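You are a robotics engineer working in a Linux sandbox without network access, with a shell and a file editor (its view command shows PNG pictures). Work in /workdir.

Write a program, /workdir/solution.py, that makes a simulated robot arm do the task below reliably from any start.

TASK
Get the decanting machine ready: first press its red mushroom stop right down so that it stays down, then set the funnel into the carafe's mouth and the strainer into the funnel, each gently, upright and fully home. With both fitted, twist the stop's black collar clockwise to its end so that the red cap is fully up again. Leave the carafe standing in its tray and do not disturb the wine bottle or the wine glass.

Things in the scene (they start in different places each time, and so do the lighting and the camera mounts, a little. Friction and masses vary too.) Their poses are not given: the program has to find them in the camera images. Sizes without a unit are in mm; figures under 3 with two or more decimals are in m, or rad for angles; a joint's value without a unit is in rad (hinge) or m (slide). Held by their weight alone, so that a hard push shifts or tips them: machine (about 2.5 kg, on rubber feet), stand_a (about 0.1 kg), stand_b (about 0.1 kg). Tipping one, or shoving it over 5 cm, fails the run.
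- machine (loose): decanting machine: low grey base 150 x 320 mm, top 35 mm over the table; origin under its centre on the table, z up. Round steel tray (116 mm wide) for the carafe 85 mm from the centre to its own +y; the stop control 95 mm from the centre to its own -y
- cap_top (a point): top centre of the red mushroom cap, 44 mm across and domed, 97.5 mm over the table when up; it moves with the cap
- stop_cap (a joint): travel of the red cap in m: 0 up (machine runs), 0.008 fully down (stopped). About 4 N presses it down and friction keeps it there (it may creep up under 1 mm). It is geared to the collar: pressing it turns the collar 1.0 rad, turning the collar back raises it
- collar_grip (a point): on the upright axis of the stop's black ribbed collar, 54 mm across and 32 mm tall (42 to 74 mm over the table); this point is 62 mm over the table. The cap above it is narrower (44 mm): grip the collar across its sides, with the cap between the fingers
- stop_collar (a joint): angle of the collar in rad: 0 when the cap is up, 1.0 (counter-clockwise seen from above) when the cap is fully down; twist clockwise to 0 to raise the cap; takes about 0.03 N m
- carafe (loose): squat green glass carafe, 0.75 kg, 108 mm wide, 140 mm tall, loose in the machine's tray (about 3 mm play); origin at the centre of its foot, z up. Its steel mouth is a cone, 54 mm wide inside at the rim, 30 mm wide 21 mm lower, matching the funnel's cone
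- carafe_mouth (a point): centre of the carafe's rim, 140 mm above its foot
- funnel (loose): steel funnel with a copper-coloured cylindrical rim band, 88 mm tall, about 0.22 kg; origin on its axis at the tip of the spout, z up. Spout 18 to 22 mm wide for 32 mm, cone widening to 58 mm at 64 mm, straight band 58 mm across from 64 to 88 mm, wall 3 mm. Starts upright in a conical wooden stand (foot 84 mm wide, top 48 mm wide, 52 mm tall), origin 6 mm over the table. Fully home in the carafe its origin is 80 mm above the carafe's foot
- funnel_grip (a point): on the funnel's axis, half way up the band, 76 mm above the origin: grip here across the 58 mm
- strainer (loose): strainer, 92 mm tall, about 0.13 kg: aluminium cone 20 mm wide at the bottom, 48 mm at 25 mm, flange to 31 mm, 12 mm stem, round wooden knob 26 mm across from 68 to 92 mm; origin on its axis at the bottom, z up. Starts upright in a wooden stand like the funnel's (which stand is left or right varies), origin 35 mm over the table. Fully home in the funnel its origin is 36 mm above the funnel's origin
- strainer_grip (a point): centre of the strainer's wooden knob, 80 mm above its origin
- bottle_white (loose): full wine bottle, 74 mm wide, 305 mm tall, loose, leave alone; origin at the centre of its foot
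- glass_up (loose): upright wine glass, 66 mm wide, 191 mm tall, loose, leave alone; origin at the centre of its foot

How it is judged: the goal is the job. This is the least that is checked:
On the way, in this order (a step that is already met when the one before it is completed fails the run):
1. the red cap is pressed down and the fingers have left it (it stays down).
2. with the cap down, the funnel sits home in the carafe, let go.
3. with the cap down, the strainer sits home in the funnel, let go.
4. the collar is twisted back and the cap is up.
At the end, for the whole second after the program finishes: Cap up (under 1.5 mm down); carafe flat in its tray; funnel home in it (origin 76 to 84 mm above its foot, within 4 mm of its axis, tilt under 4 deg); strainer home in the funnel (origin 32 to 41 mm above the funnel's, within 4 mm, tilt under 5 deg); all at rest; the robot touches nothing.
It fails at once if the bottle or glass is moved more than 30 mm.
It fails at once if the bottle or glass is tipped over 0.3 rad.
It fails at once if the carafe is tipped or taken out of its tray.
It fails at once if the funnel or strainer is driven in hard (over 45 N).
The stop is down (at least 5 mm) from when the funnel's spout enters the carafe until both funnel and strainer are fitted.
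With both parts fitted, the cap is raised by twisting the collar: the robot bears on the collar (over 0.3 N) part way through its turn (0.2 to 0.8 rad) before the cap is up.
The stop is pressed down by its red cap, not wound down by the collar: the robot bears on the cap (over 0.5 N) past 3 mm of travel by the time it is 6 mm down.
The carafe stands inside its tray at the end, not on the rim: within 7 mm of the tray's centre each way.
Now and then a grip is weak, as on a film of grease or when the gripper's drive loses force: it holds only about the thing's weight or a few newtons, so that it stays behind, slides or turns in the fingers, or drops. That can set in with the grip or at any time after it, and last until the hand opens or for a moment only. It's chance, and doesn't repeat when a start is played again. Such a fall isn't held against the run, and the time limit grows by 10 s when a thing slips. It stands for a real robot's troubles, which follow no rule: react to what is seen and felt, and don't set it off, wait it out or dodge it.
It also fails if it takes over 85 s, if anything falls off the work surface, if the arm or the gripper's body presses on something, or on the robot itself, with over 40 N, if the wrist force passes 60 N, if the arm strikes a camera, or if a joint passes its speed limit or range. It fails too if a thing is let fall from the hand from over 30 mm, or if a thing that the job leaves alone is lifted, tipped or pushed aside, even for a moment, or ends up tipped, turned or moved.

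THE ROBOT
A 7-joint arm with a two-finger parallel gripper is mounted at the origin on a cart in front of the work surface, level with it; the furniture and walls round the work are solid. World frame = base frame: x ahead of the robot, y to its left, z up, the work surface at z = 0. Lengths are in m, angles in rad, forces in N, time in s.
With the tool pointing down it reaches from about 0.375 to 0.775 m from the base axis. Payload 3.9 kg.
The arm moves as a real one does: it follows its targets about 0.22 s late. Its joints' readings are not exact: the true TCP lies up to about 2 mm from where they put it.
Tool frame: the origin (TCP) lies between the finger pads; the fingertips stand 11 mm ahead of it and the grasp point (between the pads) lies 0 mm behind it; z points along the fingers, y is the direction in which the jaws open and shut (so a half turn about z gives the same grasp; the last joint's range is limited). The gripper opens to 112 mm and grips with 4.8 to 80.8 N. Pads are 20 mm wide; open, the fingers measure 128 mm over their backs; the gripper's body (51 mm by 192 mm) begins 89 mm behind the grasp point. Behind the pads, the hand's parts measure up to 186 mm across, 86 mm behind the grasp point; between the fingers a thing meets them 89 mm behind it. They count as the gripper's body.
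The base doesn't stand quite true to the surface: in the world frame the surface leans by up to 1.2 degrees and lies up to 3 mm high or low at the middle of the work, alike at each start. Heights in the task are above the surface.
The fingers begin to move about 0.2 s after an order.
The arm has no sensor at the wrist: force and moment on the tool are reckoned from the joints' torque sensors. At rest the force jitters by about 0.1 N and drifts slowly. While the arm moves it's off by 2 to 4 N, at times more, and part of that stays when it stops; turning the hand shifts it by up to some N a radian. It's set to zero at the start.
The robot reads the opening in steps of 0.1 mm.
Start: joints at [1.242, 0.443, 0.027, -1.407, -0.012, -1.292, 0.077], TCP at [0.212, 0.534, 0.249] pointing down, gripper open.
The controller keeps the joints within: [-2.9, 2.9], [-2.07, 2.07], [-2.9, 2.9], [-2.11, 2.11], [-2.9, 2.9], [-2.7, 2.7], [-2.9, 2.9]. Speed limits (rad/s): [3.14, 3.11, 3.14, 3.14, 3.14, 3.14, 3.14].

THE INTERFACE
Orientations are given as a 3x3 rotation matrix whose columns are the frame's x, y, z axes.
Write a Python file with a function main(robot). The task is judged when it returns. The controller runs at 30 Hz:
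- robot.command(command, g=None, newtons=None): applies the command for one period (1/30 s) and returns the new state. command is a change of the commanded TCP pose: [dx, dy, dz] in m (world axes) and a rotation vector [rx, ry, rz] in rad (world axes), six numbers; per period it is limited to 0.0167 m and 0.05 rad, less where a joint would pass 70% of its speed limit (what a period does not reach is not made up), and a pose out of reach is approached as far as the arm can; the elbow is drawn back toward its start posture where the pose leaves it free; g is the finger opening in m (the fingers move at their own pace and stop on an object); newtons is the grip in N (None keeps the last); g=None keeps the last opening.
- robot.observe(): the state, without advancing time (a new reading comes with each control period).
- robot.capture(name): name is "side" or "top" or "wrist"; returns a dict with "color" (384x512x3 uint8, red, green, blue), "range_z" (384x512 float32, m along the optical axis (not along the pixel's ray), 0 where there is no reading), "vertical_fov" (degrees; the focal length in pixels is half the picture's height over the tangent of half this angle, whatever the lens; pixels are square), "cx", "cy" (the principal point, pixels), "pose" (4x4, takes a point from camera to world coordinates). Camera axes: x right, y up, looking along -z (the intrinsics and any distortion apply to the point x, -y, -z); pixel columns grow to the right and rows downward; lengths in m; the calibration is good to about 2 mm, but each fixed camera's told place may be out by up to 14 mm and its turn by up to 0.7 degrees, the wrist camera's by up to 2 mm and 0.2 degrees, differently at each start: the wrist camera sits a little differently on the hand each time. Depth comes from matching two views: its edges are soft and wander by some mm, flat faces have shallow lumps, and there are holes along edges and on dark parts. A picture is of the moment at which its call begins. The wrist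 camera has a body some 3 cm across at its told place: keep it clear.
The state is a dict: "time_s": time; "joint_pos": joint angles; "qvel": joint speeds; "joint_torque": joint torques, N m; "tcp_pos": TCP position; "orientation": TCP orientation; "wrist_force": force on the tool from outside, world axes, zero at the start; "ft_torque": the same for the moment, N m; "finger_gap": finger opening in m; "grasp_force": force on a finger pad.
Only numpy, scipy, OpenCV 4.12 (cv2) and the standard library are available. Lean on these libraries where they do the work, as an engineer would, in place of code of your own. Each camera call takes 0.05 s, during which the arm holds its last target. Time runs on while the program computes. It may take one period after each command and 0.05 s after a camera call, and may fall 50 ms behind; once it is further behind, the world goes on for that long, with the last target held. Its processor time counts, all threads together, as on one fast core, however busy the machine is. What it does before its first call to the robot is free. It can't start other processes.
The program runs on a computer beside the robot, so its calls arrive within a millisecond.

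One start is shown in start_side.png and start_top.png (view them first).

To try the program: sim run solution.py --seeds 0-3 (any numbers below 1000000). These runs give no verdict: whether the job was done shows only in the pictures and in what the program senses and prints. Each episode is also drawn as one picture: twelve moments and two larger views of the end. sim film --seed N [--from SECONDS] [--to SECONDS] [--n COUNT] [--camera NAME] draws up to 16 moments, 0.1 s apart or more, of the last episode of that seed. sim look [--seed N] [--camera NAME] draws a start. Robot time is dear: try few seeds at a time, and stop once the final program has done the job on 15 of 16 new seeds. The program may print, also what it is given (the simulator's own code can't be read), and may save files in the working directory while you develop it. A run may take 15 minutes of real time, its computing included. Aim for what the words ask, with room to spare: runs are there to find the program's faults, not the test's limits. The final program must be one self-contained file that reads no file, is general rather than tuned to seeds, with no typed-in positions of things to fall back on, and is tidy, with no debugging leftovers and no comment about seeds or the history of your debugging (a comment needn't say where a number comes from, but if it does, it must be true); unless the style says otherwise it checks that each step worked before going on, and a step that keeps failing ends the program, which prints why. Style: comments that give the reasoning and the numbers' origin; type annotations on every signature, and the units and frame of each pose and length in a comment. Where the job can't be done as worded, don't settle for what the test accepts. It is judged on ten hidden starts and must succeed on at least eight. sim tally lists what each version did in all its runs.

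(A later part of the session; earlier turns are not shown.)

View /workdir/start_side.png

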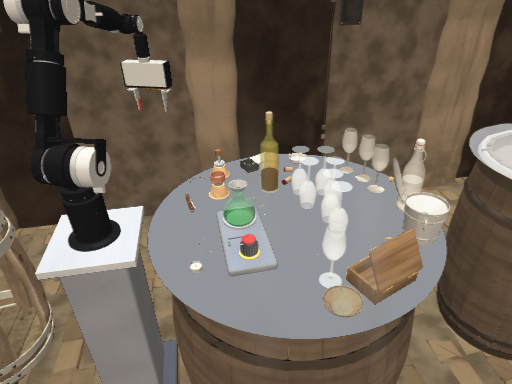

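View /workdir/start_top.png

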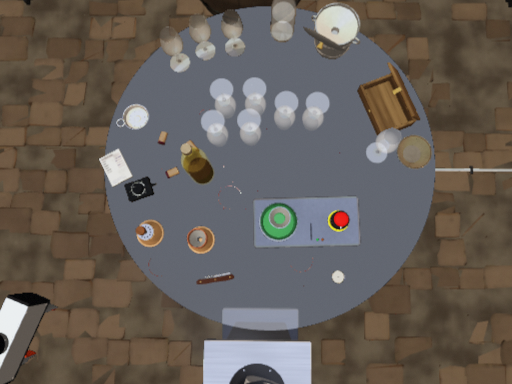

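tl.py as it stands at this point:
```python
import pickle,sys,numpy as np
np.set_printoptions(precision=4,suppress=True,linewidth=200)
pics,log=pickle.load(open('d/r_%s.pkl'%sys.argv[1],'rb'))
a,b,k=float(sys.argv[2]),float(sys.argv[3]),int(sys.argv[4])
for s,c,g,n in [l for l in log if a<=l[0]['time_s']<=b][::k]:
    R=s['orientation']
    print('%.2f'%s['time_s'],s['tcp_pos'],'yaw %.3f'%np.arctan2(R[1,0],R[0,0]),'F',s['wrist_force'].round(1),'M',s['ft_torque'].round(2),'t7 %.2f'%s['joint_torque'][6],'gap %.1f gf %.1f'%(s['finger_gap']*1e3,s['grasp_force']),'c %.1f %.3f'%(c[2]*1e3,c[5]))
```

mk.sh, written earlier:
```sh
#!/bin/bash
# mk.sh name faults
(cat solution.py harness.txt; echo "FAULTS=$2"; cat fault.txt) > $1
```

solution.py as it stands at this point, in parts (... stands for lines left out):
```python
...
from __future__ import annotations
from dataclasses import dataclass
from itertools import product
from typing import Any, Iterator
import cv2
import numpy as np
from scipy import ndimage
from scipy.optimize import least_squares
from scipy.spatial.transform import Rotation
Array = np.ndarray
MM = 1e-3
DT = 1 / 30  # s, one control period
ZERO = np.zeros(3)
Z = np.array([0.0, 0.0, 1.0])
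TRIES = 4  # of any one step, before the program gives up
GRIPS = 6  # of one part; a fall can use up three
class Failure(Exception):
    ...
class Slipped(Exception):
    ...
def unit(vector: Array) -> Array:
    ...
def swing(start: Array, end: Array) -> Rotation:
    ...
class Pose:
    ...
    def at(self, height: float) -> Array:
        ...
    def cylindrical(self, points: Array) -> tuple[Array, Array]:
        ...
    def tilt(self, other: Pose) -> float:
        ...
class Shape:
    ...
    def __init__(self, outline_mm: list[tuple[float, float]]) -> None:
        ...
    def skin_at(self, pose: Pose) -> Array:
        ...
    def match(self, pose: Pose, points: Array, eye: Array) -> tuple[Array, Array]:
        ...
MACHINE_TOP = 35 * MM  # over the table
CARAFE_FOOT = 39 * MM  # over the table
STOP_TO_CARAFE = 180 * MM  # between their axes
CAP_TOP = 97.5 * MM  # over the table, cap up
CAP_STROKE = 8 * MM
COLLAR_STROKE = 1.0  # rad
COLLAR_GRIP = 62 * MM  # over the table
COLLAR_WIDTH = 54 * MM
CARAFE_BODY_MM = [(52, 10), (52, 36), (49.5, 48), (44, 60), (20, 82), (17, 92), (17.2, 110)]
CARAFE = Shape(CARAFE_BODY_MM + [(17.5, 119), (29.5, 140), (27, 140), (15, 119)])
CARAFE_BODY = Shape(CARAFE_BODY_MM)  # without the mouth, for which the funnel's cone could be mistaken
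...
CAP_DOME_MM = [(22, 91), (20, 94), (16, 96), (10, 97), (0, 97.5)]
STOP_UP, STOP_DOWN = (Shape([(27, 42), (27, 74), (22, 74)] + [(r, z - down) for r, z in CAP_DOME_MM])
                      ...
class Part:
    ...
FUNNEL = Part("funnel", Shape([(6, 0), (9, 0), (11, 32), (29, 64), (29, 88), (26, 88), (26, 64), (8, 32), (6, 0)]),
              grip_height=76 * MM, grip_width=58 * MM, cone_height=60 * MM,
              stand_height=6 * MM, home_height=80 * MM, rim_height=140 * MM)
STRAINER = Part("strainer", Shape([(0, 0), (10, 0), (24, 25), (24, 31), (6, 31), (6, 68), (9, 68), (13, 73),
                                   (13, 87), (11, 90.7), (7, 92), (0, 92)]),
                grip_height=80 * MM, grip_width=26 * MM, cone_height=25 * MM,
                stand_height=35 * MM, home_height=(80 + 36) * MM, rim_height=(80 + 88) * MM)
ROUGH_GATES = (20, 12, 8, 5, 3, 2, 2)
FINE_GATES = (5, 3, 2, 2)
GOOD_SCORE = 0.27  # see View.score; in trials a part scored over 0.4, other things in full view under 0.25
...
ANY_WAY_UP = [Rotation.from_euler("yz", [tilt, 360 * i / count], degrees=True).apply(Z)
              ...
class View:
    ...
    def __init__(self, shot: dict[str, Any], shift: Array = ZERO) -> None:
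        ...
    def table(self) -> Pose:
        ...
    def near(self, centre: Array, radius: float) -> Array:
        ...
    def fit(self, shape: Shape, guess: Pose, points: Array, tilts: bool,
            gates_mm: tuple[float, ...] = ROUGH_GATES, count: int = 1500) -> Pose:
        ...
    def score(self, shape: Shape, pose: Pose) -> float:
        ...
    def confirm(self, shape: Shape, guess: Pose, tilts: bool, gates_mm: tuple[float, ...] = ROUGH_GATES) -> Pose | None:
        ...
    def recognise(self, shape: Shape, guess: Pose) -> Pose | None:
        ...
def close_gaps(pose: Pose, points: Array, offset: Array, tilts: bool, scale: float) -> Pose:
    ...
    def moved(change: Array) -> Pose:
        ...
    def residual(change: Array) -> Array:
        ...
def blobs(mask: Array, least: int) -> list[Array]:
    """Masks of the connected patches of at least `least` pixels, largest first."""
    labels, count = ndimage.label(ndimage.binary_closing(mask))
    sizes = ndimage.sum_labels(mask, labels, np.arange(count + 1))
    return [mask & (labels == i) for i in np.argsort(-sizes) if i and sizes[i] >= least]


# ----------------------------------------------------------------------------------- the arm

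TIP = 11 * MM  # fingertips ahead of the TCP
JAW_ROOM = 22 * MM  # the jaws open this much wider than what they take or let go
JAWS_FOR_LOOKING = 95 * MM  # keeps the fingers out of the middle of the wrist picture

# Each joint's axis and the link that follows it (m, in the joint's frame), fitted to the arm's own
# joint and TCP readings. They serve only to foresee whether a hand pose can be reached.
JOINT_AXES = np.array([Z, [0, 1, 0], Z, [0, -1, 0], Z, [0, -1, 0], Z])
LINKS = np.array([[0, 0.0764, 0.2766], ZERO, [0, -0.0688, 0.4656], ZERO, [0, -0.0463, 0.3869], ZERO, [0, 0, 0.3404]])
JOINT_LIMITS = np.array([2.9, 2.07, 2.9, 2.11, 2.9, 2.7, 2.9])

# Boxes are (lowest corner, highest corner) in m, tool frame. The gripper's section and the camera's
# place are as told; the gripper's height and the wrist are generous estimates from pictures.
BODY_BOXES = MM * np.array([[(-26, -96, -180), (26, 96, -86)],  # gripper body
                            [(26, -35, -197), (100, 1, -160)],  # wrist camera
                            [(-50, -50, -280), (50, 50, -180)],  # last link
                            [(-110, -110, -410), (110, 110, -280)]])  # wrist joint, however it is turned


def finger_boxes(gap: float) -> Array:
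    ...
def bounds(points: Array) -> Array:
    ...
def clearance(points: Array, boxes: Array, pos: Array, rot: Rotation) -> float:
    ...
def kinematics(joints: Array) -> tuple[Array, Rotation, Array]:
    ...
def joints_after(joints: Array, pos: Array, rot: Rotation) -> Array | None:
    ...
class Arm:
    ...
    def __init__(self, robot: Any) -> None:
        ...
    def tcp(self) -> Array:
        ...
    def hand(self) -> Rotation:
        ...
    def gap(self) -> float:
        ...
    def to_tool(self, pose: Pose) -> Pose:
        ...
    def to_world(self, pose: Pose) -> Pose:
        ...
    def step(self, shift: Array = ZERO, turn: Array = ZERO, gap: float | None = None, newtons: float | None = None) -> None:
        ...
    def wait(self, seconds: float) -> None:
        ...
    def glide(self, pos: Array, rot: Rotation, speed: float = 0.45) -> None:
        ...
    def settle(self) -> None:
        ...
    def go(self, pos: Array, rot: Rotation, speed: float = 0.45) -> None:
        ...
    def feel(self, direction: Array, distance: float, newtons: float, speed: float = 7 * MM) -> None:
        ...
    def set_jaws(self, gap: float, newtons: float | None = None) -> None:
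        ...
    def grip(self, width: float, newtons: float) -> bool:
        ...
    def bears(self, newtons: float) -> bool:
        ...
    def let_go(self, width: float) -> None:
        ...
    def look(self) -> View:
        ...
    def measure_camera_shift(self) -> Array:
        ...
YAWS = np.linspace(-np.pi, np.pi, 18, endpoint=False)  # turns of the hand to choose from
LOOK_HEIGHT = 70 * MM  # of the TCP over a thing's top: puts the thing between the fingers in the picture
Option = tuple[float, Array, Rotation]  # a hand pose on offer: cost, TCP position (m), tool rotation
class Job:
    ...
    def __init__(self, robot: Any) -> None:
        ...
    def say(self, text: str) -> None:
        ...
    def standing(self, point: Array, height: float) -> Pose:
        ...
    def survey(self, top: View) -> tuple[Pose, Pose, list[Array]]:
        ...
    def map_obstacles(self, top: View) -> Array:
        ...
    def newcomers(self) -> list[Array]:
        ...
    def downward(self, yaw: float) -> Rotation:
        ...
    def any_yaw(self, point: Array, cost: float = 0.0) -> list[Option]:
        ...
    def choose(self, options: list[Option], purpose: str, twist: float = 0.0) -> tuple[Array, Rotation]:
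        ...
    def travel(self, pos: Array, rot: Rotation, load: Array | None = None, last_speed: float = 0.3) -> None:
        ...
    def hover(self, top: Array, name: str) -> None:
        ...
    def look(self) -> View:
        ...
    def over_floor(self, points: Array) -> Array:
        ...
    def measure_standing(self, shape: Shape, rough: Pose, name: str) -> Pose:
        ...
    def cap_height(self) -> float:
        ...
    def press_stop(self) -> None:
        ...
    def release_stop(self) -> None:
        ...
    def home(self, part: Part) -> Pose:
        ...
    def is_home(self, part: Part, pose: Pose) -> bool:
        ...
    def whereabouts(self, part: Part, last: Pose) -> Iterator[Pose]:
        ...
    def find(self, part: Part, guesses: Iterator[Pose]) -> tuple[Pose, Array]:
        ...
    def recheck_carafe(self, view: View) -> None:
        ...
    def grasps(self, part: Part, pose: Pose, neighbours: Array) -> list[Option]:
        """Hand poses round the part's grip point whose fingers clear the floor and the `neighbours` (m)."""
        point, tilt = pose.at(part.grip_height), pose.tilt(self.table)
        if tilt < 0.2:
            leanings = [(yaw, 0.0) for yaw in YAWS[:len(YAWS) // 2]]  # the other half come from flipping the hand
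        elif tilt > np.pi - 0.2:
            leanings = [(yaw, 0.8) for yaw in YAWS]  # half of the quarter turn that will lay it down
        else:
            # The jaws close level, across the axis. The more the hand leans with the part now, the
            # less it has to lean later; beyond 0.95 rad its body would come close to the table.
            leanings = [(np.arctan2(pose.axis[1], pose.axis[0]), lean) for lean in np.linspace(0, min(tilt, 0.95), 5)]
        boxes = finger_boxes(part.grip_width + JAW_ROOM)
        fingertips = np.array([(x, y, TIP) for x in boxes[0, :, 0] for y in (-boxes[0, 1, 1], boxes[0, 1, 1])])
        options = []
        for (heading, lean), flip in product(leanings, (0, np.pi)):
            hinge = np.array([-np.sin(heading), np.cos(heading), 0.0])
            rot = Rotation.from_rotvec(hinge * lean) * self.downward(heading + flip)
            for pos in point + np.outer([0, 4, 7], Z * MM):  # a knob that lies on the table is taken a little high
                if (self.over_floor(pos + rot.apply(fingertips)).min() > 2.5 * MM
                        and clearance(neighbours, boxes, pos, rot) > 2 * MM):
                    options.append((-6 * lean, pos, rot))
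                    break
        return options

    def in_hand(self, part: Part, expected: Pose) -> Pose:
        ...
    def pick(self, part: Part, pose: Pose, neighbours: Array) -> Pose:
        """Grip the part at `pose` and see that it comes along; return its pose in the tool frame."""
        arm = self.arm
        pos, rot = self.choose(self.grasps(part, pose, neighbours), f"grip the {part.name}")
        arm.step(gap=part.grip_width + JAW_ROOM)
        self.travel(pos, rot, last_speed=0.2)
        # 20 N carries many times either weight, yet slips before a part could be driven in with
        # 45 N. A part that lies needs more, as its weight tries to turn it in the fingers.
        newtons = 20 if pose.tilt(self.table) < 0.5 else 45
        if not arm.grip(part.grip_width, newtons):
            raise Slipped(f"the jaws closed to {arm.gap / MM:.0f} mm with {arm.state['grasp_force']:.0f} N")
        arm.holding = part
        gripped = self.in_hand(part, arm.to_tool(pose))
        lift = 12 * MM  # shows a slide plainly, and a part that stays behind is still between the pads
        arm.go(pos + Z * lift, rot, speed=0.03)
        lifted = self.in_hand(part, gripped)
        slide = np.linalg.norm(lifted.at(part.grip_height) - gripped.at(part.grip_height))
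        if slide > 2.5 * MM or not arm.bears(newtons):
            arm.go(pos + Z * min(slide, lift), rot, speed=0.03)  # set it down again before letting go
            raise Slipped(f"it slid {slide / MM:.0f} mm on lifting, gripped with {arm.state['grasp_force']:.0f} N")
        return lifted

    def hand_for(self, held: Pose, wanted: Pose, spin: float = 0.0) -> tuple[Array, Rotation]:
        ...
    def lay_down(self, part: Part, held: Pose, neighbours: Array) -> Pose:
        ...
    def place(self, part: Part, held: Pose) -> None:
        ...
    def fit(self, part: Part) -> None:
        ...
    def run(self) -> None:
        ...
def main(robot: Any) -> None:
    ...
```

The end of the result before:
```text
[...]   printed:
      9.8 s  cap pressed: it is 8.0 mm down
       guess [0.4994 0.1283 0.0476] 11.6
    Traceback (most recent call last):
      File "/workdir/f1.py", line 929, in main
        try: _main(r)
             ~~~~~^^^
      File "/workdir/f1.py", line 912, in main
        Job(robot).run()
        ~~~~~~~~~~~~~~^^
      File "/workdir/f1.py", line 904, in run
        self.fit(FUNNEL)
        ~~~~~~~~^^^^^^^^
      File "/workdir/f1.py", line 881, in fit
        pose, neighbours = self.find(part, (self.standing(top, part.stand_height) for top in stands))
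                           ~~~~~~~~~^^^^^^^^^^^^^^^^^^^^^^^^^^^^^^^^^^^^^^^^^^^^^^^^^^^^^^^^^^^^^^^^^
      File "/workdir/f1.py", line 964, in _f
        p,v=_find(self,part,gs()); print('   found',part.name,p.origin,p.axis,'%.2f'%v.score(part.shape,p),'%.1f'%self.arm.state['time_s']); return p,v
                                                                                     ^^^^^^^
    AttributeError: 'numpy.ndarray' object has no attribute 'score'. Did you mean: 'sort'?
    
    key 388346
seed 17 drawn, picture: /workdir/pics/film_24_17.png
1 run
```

```bash
cd /workdir; wc -l solution.py; grep -c "def " solution.py; sed -i "s/'%.2f'%v.score(part.shape,p),//" fault.txt
./mk.sh f2.py '[(57.5,"z>.06",.0006,3)]'; sim run f2.py --seeds 14 | grep -v confirm
./mk.sh f1.py '[(25,"h>.1",.02,6),(53.8,"t>.2",.012,200)]'; sim run f1.py --seeds 17 | grep -v confirm
```

```text
914 solution.py
73
seed 14: ran (48.85 s)
  peaks (forces smoothed over 0.04 s; joint_speed as a share of its limit): {'wrist_N': 14.28, 'joint_speed': 0.35}
  printed:
      9.8 s  cap pressed: it is 7.9 mm down
       guess [0.4733 0.1558 0.0499] 11.5
       found funnel [0.4782 0.1566 0.0054] [-0.0029 -0.0027  1.    ] 13.9
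       in hand [-0.0001 -0.0001  0.0001] [-0.0031  0.0074 -1.    ] 17.0
       in hand [-0.      0.      0.0002] [-0.0063  0.0016 -1.    ] 17.9
       FAULT at 18.5 [0.4781 0.1567 0.1504]
       in hand [-0.     -0.      0.0003] [-0.0042  0.0013 -1.    ] 20.5
       guess [ 0.534  -0.0735  0.1615] 24.5
       found funnel [ 0.534  -0.0742  0.1175] [0.0072 0.0017 1.    ] 25.2
     25.2 s  funnel seated 0.5 mm off the axis, +0.2 mm in height, tilted 0.5 deg
       guess [0.4552 0.335  0.0819] 25.2
       found strainer [0.46   0.3434 0.0352] [0.0011 0.0082 1.    ] 28.1
       in hand [ 0.0005 -0.0004  0.0003] [ 0.0086 -0.0086 -0.9999] 29.8
       in hand [ 0.0005 -0.0001  0.0003] [ 0.0121  0.0001 -0.9999] 30.7
       in hand [ 0.0004 -0.0003  0.0004] [ 0.0053 -0.006  -1.    ] 33.9
       guess [ 0.5342 -0.0741  0.1997] 37.8
       found strainer [ 0.5344 -0.0732  0.1544] [ 0.0049 -0.0208  0.9998] 38.5
     38.5 s  strainer seated 0.3 mm off the axis, +0.8 mm in height, tilted 0.9 deg
     47.5 s  collar twisted: the cap is 0.1 mm down
     47.5 s  the machine is ready
    key 370862
seed 14 drawn, picture: /workdir/pics/film_25_14.png
1 run
seed 17: ran (72.13 s, 0.7 s of it while the program computed)
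  peaks (forces smoothed over 0.04 s; joint_speed as a share of its limit): {'wrist_N': 14.46, 'joint_speed': 0.39}
  printed:
      9.8 s  cap pressed: it is 8.0 mm down
       guess [0.5    0.1287 0.0476] 11.6
       found funnel [0.5002 0.1293 0.0049] [-0.0099 -0.0188  0.9998] 13.9
       in hand [ 0.0005  0.0002 -0.0002] [-0.0002 -0.0022 -1.    ] 16.6
       in hand [ 0.0007  0.     -0.0001] [ 0.0004 -0.009  -1.    ] 17.5
       in hand [0.0006 0.0001 0.0033] [-0.0004 -0.0011 -1.    ] 20.1
       guess [ 0.5565 -0.0867  0.1608] 24.1
       found funnel [ 0.5568 -0.0861  0.1166] [-0.0025 -0.0123  0.9999] 24.8
     24.8 s  funnel seated 0.3 mm off the axis, +0.0 mm in height, tilted 0.6 deg
       guess [0.4259 0.3469 0.0794] 24.8
       found strainer [0.4273 0.3563 0.035 ] [-0.0089  0.0122  0.9999] 27.9
       in hand [ 0.0007  0.0002 -0.0001] [ 0.0116 -0.0055 -0.9999] 29.4
       in hand [ 0.0005  0.0003 -0.0001] [ 0.0187  0.0072 -0.9998] 30.4
       FAULT at 32.0 [0.4568 0.2588 0.312 ]
     32.6 s  bad grip on the strainer: it fell out of the fingers
       guess [ 0.5569 -0.0866  0.1986] 33.9
       guess [0.5298 0.0138 0.0216] 39.4
       found strainer [0.5159 0.0485 0.0067] [ 0.2447 -0.8166  0.5227] 42.8
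       in hand [ 0.0007  0.0003 -0.0005] [-0.848  -0.0136 -0.5298] 45.9
       in hand [ 0.0007  0.0002 -0.0004] [-0.8459 -0.015  -0.5331] 46.8
       in hand [ 0.0008  0.0003 -0.0004] [-0.848  -0.0089 -0.5299] 49.9
       guess [ 0.5569 -0.0866  0.1986] 53.1
       found strainer [ 0.5569 -0.0877  0.1537] [-0.0158  0.0095  0.9998] 55.2
     55.2 s  strainer seated 0.6 mm off the axis, +1.3 mm in height, tilted 1.2 deg
       FAULT at 59.7 [ 0.5438 -0.2656  0.0586]
     64.1 s  collar twisted: the cap is 7.3 mm down
     70.7 s  collar twisted: the cap is 0.0 mm down
     70.7 s  the machine is ready
    key 388346
seed 17 drawn, picture: /workdir/pics/film_26_17.png
1 run
```

```bash
cd /workdir; ./mk.sh f2.py '[(57.5,"z>.06",.012,3)]'; sed -i 's/arm.go(pos + Z \* lift, rot, speed=0.03)/arm.go(pos + Z * lift, rot, speed=0.018)/' f2.py; sim run f2.py --seeds 14 | grep -v confirm;  ./mk.sh f3.py '[(57.5,"h>.002 and z>.1",.012,3)]';  sim run f3.py --seeds 18 | grep -v confirm
```

```text
seed 14: ran (33.98 s, 1.34 s of it while the program computed)
  peaks (forces smoothed over 0.04 s; joint_speed as a share of its limit): {'wrist_N': 14.15, 'joint_speed': 0.45}
  printed:
      9.8 s  cap pressed: it is 7.9 mm down
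       guess [0.4733 0.1558 0.0499] 11.5
       found funnel [0.4782 0.1566 0.0054] [-0.0029 -0.0027  1.    ] 13.9
       in hand [-0.0001 -0.0001  0.0001] [-0.0031  0.0074 -1.    ] 17.0
       in hand [-0.0001 -0.0002  0.0002] [-0.0013  0.0051 -1.    ] 18.1
       FAULT at 18.7 [0.4781 0.1567 0.1504]
     19.2 s  bad grip on the funnel: it fell out of the fingers
       guess [0.478  0.1565 0.0494] 20.5
       guess [0.4235 0.0706 0.0245] 25.4
       found funnel [0.4269 0.0759 0.0876] [ 0.0042  0.0027 -1.    ] 28.3
    Giving up: the funnel is between the fingers but cannot be made out
    key 370862
seed 14 drawn, picture: /workdir/pics/film_27_14.png
1 run
seed 18: ran (63.13 s, 0.78 s of it while the program computed)
  peaks (forces smoothed over 0.04 s; joint_speed as a share of its limit): {'wrist_N': 14.55, 'joint_speed': 0.55}
  printed:
      9.9 s  cap pressed: it is 8.0 mm down
       guess [0.4769 0.1391 0.0501] 11.7
       found funnel [0.4786 0.1345 0.0066] [ 0.0035 -0.0068  1.    ] 13.9
       in hand [0.0003 0.     0.0003] [-0.0113 -0.0042 -0.9999] 16.6
       in hand [0.0004 0.     0.0003] [-0.0058  0.002  -1.    ] 17.5
       FAULT at 18.2 [0.4798 0.1355 0.1956]
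     18.8 s  bad grip on the funnel: it fell out of the fingers
       guess [0.4373 0.08   0.0242] 23.5
       found funnel [0.4061 0.1251 0.0096] [ 0.507  -0.8154  0.2796] 26.4
       in hand [0.0008 0.0002 0.0009] [-0.8651 -0.0089 -0.5016] 29.8
       in hand [ 0.0007 -0.0001  0.0009] [-0.8626 -0.0113 -0.5058] 30.7
       in hand [0.0007 0.0001 0.0008] [-0.866  -0.0113 -0.5   ] 33.9
       guess [ 0.5421 -0.0494  0.1625] 37.9
       found funnel [ 0.5417 -0.0502  0.1187] [-0.0034  0.0141  0.9999] 39.9
     39.9 s  funnel seated 0.4 mm off the axis, +0.1 mm in height, tilted 1.1 deg
       guess [0.4752 0.3455 0.0824] 39.9
       found strainer [0.4773 0.352  0.0363] [-0.0118  0.0027  0.9999] 42.4
       in hand [0.0005 0.0001 0.0003] [ 0.0082  0.012  -0.9999] 44.0
       in hand [0.0004 0.0002 0.0004] [ 0.0039  0.0133 -0.9999] 44.9
       in hand [0.0003 0.0001 0.0003] [ 0.0057  0.0128 -0.9999] 48.0
       guess [ 0.5418 -0.0492  0.2007] 51.8
       found strainer [ 0.5411 -0.0492  0.1553] [ 0.0105 -0.0082  0.9999] 52.5
     52.5 s  strainer seated 0.4 mm off the axis, +0.9 mm in height, tilted 0.6 deg
     61.8 s  collar twisted: the cap is -0.1 mm down
     61.8 s  the machine is ready
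    key 369051
seed 18 drawn, picture: /workdir/pics/film_28_18.png
1 run
```

```bash
cd /workdir; cat > a10.py <<'E'
exec(open('a8.py').read().split('for key')[0])
pics,log=pickle.load(open('d/r_370862.pkl','rb'))
ims=[]
for p in pics[-3:]:
    v,tb,s=V(p);pt=FUNNEL;g=Pose(np.array([0.4269,0.0759,0.0876]),-Z)
    q=v.fit(pt.shape,g,v.near(g.at(.044),.09),True)
    im=p[1]['color'][...,::-1].copy();L=(pt.shape.skin_at(q)-v.eye)@v.turn
    for u,w in np.rint(v.centre+v.focal*L[:,:2]*[1,-1]/-L[:,2:]).astype(int)[::3]: cv2.circle(im,(int(u),int(w)),0,(0,255,0))
    ims.append(im);print(s['time_s'],q.origin*1e3,q.axis*100,v.score(pt.shape,q),s['finger_gap'],s['orientation'][:,0]*100)
cv2.imwrite('m.png',np.hstack(ims))
E
python3 a10.py
```

View /workdir/m.png

```text
28.3 [427.8  75.2  87.5] [   0.4    0.3 -100. ] 0.708029197080292 0.094937 [50.  86.6  0.6]
31.5667 [427.8  75.7  87.5] [   1.1    0.2 -100. ] 0.1443661971830986 0.058101999999999994 [ 34.9  60.6 -71.5]
32.0667 [427.7  75.5  87.4] [   1.     0.8 -100. ] 0.13333333333333333 0.058518999999999995 [ 34.9  60.6 -71.5]
```

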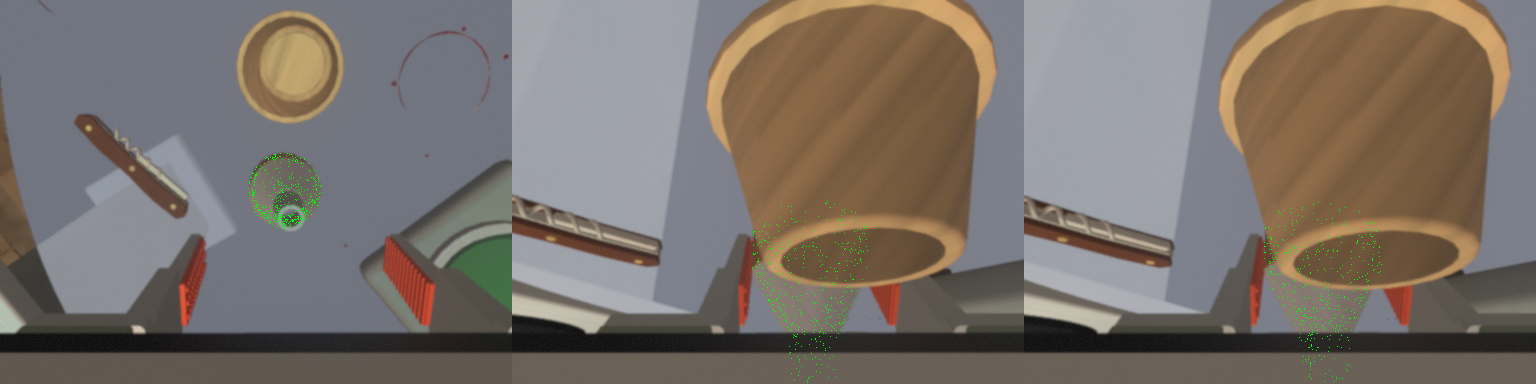

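```bash
cd /workdir; python3 - <<'E'
s=open('/workdir/solution.py').read()
def rep(a,b):
    global s
    assert s.count(a)==1,a
    s=s.replace(a,b)
rep('''# wrist joint, however it is turned
''','''# wrist joint, however it is turned
# Along the wrist camera's line of sight to the fingers.
SIGHT_BOXES = MM * np.array([share * np.array([82, -17, -179]) + [[-15], [15]] for share in np.linspace(0.3, 0.9, 6)])
''')
rep('''                    options.append((-6 * lean, pos, rot))
''','''                    blind = clearance(neighbours, SIGHT_BOXES, pos, rot) < 5 * MM  # the grip could not be checked
                    options.append((10 * blind - 6 * lean, pos, rot))  # on the scale of `choose`: rad of turning
''')
open('/workdir/solution.py','w').write(s)
E
./mk.sh f2.py '[(57.5,"z>.06",.012,3)]'; sed -i 's/arm.go(pos + Z \* lift, rot, speed=0.03)/arm.go(pos + Z * lift, rot, speed=0.018)/' f2.py; sim run f2.py --seeds 14 | grep -v confirm; sim film --seed 14 --from 29 --to 50 --n 16
```

```text
seed 14: ran (34.0 s, 1.37 s of it while the program computed)
  peaks (forces smoothed over 0.04 s; joint_speed as a share of its limit): {'wrist_N': 23.41, 'joint_speed': 0.45}
  printed:
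      9.8 s  cap pressed: it is 7.9 mm down
       guess [0.4733 0.1558 0.0499] 11.5
       found funnel [0.4782 0.1566 0.0054] [-0.0029 -0.0027  1.    ] 13.9
       in hand [-0.0001 -0.0001  0.0001] [-0.0031  0.0074 -1.    ] 17.0
       in hand [-0.0001 -0.0002  0.0002] [-0.0013  0.0051 -1.    ] 18.1
       FAULT at 18.7 [0.4781 0.1567 0.1504]
     19.2 s  bad grip on the funnel: it fell out of the fingers
       guess [0.478  0.1565 0.0494] 20.5
       guess [0.4223 0.0706 0.0246] 25.4
       found funnel [0.4268 0.0756 0.0873] [ 0.0036  0.0088 -1.    ] 28.3
    Giving up: the funnel is between the fingers but cannot be made out
    key 370862
seed 14 drawn, picture: /workdir/pics/film_29_14.png
1 run
picture: /workdir/pics/part_3_14.png
```

```bash
cd /workdir; python3 a10.py; python3 tl.py 370862 30.4 32.4 2 | cut -c1-150
```

View /workdir/m.png

```text
28.2583 [427.8  74.9  87.3] [   0.3    0.9 -100. ] 0.6727941176470589 0.094937 [50.  86.6  0.6]
31.525 [427.5  75.9  87.7] [   1.4   -0.  -100. ] 0.12234042553191489 0.058101999999999994 [ 34.9  60.6 -71.5]
32.125 [427.8  75.6  88.2] [   0.5   -0.1 -100. ] 0.12062937062937062 0.058101999999999994 [ 34.8  60.5 -71.6]
30.43 [0.4279 0.0787 0.0627] yaw 1.050 F [-1.3  0.4  0.3] M [ 0.66 -0.43  0.02] t7 0.52 gap 80.1 gf 0.0 c -4.8 -0.000
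30.49 [0.4278 0.0781 0.0501] yaw 1.050 F [-0.9  0.4  0.4] M [ 0.69 -0.41  0.01] t7 0.55 gap 80.1 gf 0.0 c -1.6 -0.000
30.56 [0.4275 0.0775 0.0385] yaw 1.049 F [ 0.8  0.4 -0.3] M [ 0.7  -0.34 -0.07] t7 0.51 gap 80.1 gf 0.0 c 0.0 0.000
30.62 [0.4271 0.0769 0.0298] yaw 1.049 F [0.2 0.7 1.1] M [ 0.8  -0.26 -0.07] t7 0.61 gap 80.1 gf 0.0 c 0.0 0.000
30.69 [0.4269 0.0766 0.0246] yaw 1.049 F [1.6 0.1 0.2] M [ 0.75 -0.25 -0.11] t7 0.55 gap 80.1 gf 0.0 c 0.0 0.000
30.76 [0.427  0.0764 0.0219] yaw 1.048 F [1.8 0.5 0.5] M [ 0.73 -0.24 -0.13] t7 0.52 gap 80.1 gf 0.0 c 0.0 0.000
30.82 [0.4273 0.0764 0.0208] yaw 1.047 F [1.6 0.3 0.6] M [ 0.69 -0.28 -0.13] t7 0.51 gap 80.1 gf 0.0 c 0.0 0.000
30.89 [0.4275 0.0765 0.0202] yaw 1.047 F [1.6 0.5 1.3] M [ 0.73 -0.22 -0.11] t7 0.56 gap 80.1 gf 0.0 c 0.0 0.000
30.96 [0.4275 0.0766 0.0198] yaw 1.047 F [1.6 0.6 1.7] M [ 0.73 -0.19 -0.14] t7 0.56 gap 80.1 gf 0.0 c 0.0 0.000
31.02 [0.4275 0.0766 0.0195] yaw 1.047 F [1.7 0.5 1.7] M [ 0.74 -0.16 -0.13] t7 0.57 gap 80.1 gf 0.0 c 0.0 0.000
31.09 [0.4274 0.0765 0.0192] yaw 1.047 F [1.6 0.4 1.9] M [ 0.76 -0.15 -0.14] t7 0.58 gap 80.1 gf 0.0 c 0.0 0.000
31.16 [0.4273 0.0765 0.019 ] yaw 1.047 F [1.5 0.2 1.7] M [ 0.76 -0.18 -0.1 ] t7 0.59 gap 80.1 gf 0.0 c 0.0 0.000
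31.23 [0.4273 0.0765 0.0188] yaw 1.047 F [1.7 0.4 1.9] M [ 0.75 -0.17 -0.11] t7 0.59 gap 80.1 gf 0.0 c 0.0 0.000
31.29 [0.4272 0.0764 0.0186] yaw 1.047 F [1.6 0.1 1.6] M [ 0.74 -0.18 -0.11] t7 0.59 gap 75.8 gf 0.0 c 0.0 0.000
31.36 [0.4272 0.0764 0.0184] yaw 1.048 F [1.8 0.1 1.4] M [ 0.74 -0.18 -0.12] t7 0.58 gap 68.4 gf 0.0 c 0.0 0.000
31.43 [0.4271 0.0764 0.0182] yaw 1.048 F [1.8 0.4 1.6] M [ 0.73 -0.19 -0.14] t7 0.58 gap 60.3 gf 0.0 c 0.0 0.000
31.49 [0.4272 0.0763 0.0181] yaw 1.048 F [1.2 2.3 7.8] M [ 0.19  0.38 -0.38] t7 0.55 gap 58.1 gf 45.0 c 0.0 0.000
31.96 [0.4272 0.0763 0.0181] yaw 1.048 F [ 1.8  5.5 15.5] M [-0.35  0.95 -0.66] t7 0.50 gap 58.1 gf 45.0 c 0.0 0.000
32.02 [0.4272 0.0763 0.0181] yaw 1.048 F [ 1.7  5.5 15.6] M [-0.33  0.94 -0.65] t7 0.51 gap 58.1 gf 45.0 c 0.0 0.000
32.09 [0.4272 0.0763 0.018 ] yaw 1.048 F [ 1.9  5.9 16.1] M [-0.36  0.98 -0.67] t7 0.51 gap 58.1 gf 45.0 c 0.0 0.000
```

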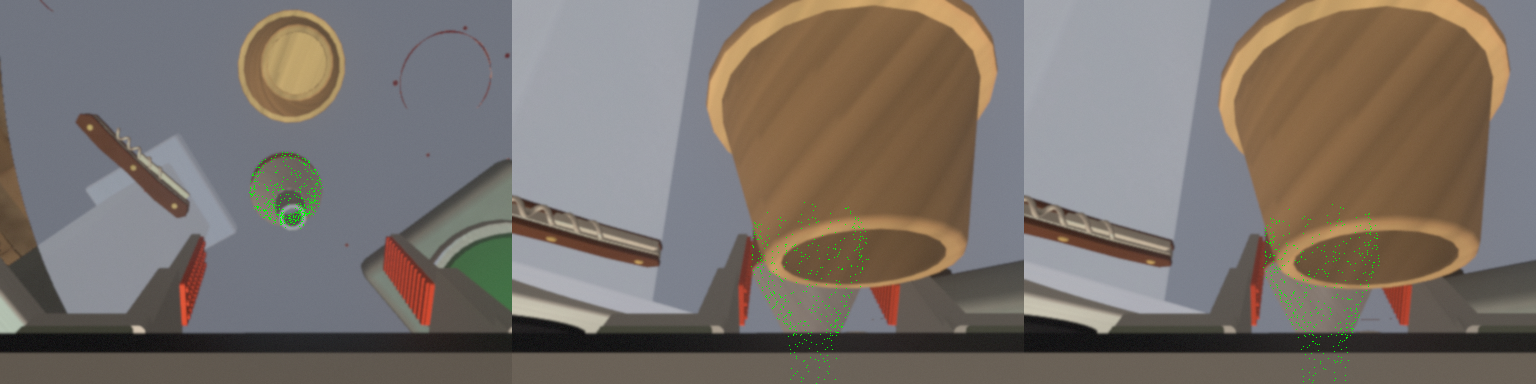

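```bash
cd /workdir; cat > a11.py <<'E'
import pickle
from solution import *
np.set_printoptions(precision=2,suppress=True,linewidth=200)
pics,log=pickle.load(open('d/r_370862.pkl','rb'))
class R:
    cur=None
    def observe(s): return (s.cur or pics[0])[2]
    def capture(s,n): return s.cur[1] if s.cur else [c for m,c,o in pics if m==n][0]
r=R();j=Job(r)
tops=[p for p in pics if p[0]=='top']
j.top_shift=ZERO
r.cur=[p for p in pics if p[0]=='wrist' and p[2]['time_s']>3][0]; 
st=j.measure_standing(STOP_UP,j.stop,'s');j.top_shift=st.origin-j.stop.origin;j.stop=st;j.carafe.origin+=j.top_shift
j.arm.state=tops[1][2];j.obstacles=j.map_obstacles(View(tops[1][1],j.top_shift))
r.cur=[p for p in pics if p[0]=='wrist' and p[2]['time_s']>28][0];j.arm.state=r.cur[2];j.arm.pos,j.arm.rot=j.arm.tcp,j.arm.hand
j.hover=lambda *a:None
pose,nb=j.find(FUNNEL,iter([Pose(np.array([.427,.076,.087]),-Z)]))
print(j.arm.state['joint_pos'],pose,len(nb))
for c,pos,rot in j.grasps(FUNNEL,pose,nb):
    q=joints_after(j.arm.state['joint_pos'],pos,rot)
    print(round(c,1),'wrist',-rot.apply(Z),'x',rot.apply([1,0,0]),'room %.0f'%(1e3*clearance(j.obstacles,BODY_BOXES,pos,rot)),'sight %.0f'%(1e3*clearance(nb,SIGHT_BOXES,pos,rot)),'turn %.1f'%(rot*j.arm.rot.inv()).magnitude(),q)
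E
python3 a11.py
```

```text
[ 0.45  0.33 -0.25 -1.93  0.11 -0.89 -0.9 ] Pose(origin=array([0.43, 0.08, 0.09]), axis=array([ 0.  ,  0.01, -1.  ])) 2467
-4.8 wrist [-0.72 -0.01  0.7 ] x [-0.7  -0.   -0.72] room 50 sight 22 turn 2.2 None
-4.8 wrist [-0.72 -0.01  0.7 ] x [0.7  0.   0.72] room 50 sight 50 turn 1.3 None
-4.8 wrist [-0.67 -0.25  0.7 ] x [-0.65 -0.24 -0.72] room 48 sight 24 turn 2.5 None
-4.8 wrist [-0.67 -0.25  0.7 ] x [0.65 0.24 0.72] room 48 sight 49 turn 1.0 None
-4.8 wrist [-0.55 -0.47  0.7 ] x [-0.53 -0.45 -0.72] room 40 sight 22 turn 2.8 None
-4.8 wrist [-0.55 -0.47  0.7 ] x [0.53 0.45 0.72] room 40 sight 50 turn 0.9 None
-4.8 wrist [-0.36 -0.63  0.69] x [-0.35 -0.6  -0.72] room 19 sight 23 turn 3.1 None
-4.8 wrist [-0.36 -0.63  0.69] x [0.35 0.6  0.72] room 19 sight 49 turn 0.8 None
-4.8 wrist [-0.12 -0.71  0.69] x [-0.12 -0.68 -0.72] room 0 sight 29 turn 2.8 [-0.09  0.84 -0.4  -1.95  1.24 -1.19  0.36]
-4.8 wrist [-0.12 -0.71  0.69] x [0.12 0.68 0.72] room 0 sight 48 turn 0.9 None
-4.8 wrist [ 0.13 -0.71  0.69] x [ 0.12 -0.68 -0.72] room 0 sight 31 turn 2.5 [-0.04  0.9  -0.38 -1.74  1.01 -1.32  0.37]
-4.8 wrist [ 0.13 -0.71  0.69] x [-0.12  0.68  0.72] room 0 sight 48 turn 1.0 [-0.45  0.76  0.21 -1.88  0.7  -1.03 -2.54]
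5.2 wrist [ 0.36 -0.63  0.69] x [ 0.35 -0.6  -0.72] room 0 sight 0 turn 2.2 [ 0.02  0.97 -0.35 -1.55  0.82 -1.45  0.32]
-4.8 wrist [ 0.36 -0.63  0.69] x [-0.35  0.6   0.72] room 0 sight 51 turn 1.3 [-0.36  0.83  0.25 -1.7   0.47 -1.21 -2.53]
5.2 wrist [ 0.55 -0.47  0.69] x [ 0.53 -0.45 -0.72] room 0 sight 0 turn 1.9 [ 0.1   1.02 -0.31 -1.4   0.63 -1.55  0.25]
-4.8 wrist [ 0.55 -0.47  0.69] x [-0.53  0.45  0.72] room 0 sight 55 turn 1.6 [-0.27  0.89  0.3  -1.55  0.26 -1.38 -2.58]
-4.8 wrist [ 0.68 -0.25  0.69] x [ 0.65 -0.24 -0.72] room 0 sight 41 turn 1.6 [ 0.19  1.06 -0.27 -1.29  0.46 -1.63  0.13]
-4.8 wrist [ 0.68 -0.25  0.69] x [-0.65  0.24  0.72] room 0 sight 56 turn 1.9 [-0.18  0.94  0.36 -1.44  0.08 -1.52 -2.67]
5.2 wrist [0.55 0.46 0.7 ] x [ 0.53  0.45 -0.72] room 0 sight 0 turn 0.9 [ 0.55  1.04 -0.22 -1.37 -0.05 -1.51 -0.32]
-4.8 wrist [0.55 0.46 0.7 ] x [-0.53 -0.45  0.72] room 0 sight 35 turn 2.8 None
5.2 wrist [0.36 0.62 0.7 ] x [ 0.35  0.61 -0.71] room 17 sight 0 turn 0.8 [ 0.68  0.99 -0.23 -1.52 -0.21 -1.35 -0.44]
-4.8 wrist [0.36 0.62 0.7 ] x [-0.35 -0.61  0.71] room 17 sight 36 turn 3.1 None
5.2 wrist [0.13 0.7  0.7 ] x [ 0.12  0.69 -0.71] room 16 sight 0 turn 0.9 [ 0.82  0.93 -0.25 -1.71 -0.37 -1.14 -0.53]
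-4.8 wrist [0.13 0.7  0.7 ] x [-0.12 -0.69  0.71] room 16 sight 33 turn 2.8 None
-4.8 wrist [-0.55  0.46  0.7 ] x [-0.54  0.45 -0.71] room 49 sight 14 turn 1.6 None
-4.8 wrist [-0.55  0.46  0.7 ] x [ 0.54 -0.45  0.71] room 49 sight 48 turn 1.9 None
-4.8 wrist [-0.67  0.24  0.7 ] x [-0.66  0.24 -0.71] room 50 sight 14 turn 1.9 None
-4.8 wrist [-0.67  0.24  0.7 ] x [ 0.66 -0.24  0.71] room 50 sight 53 turn 1.6 None
```

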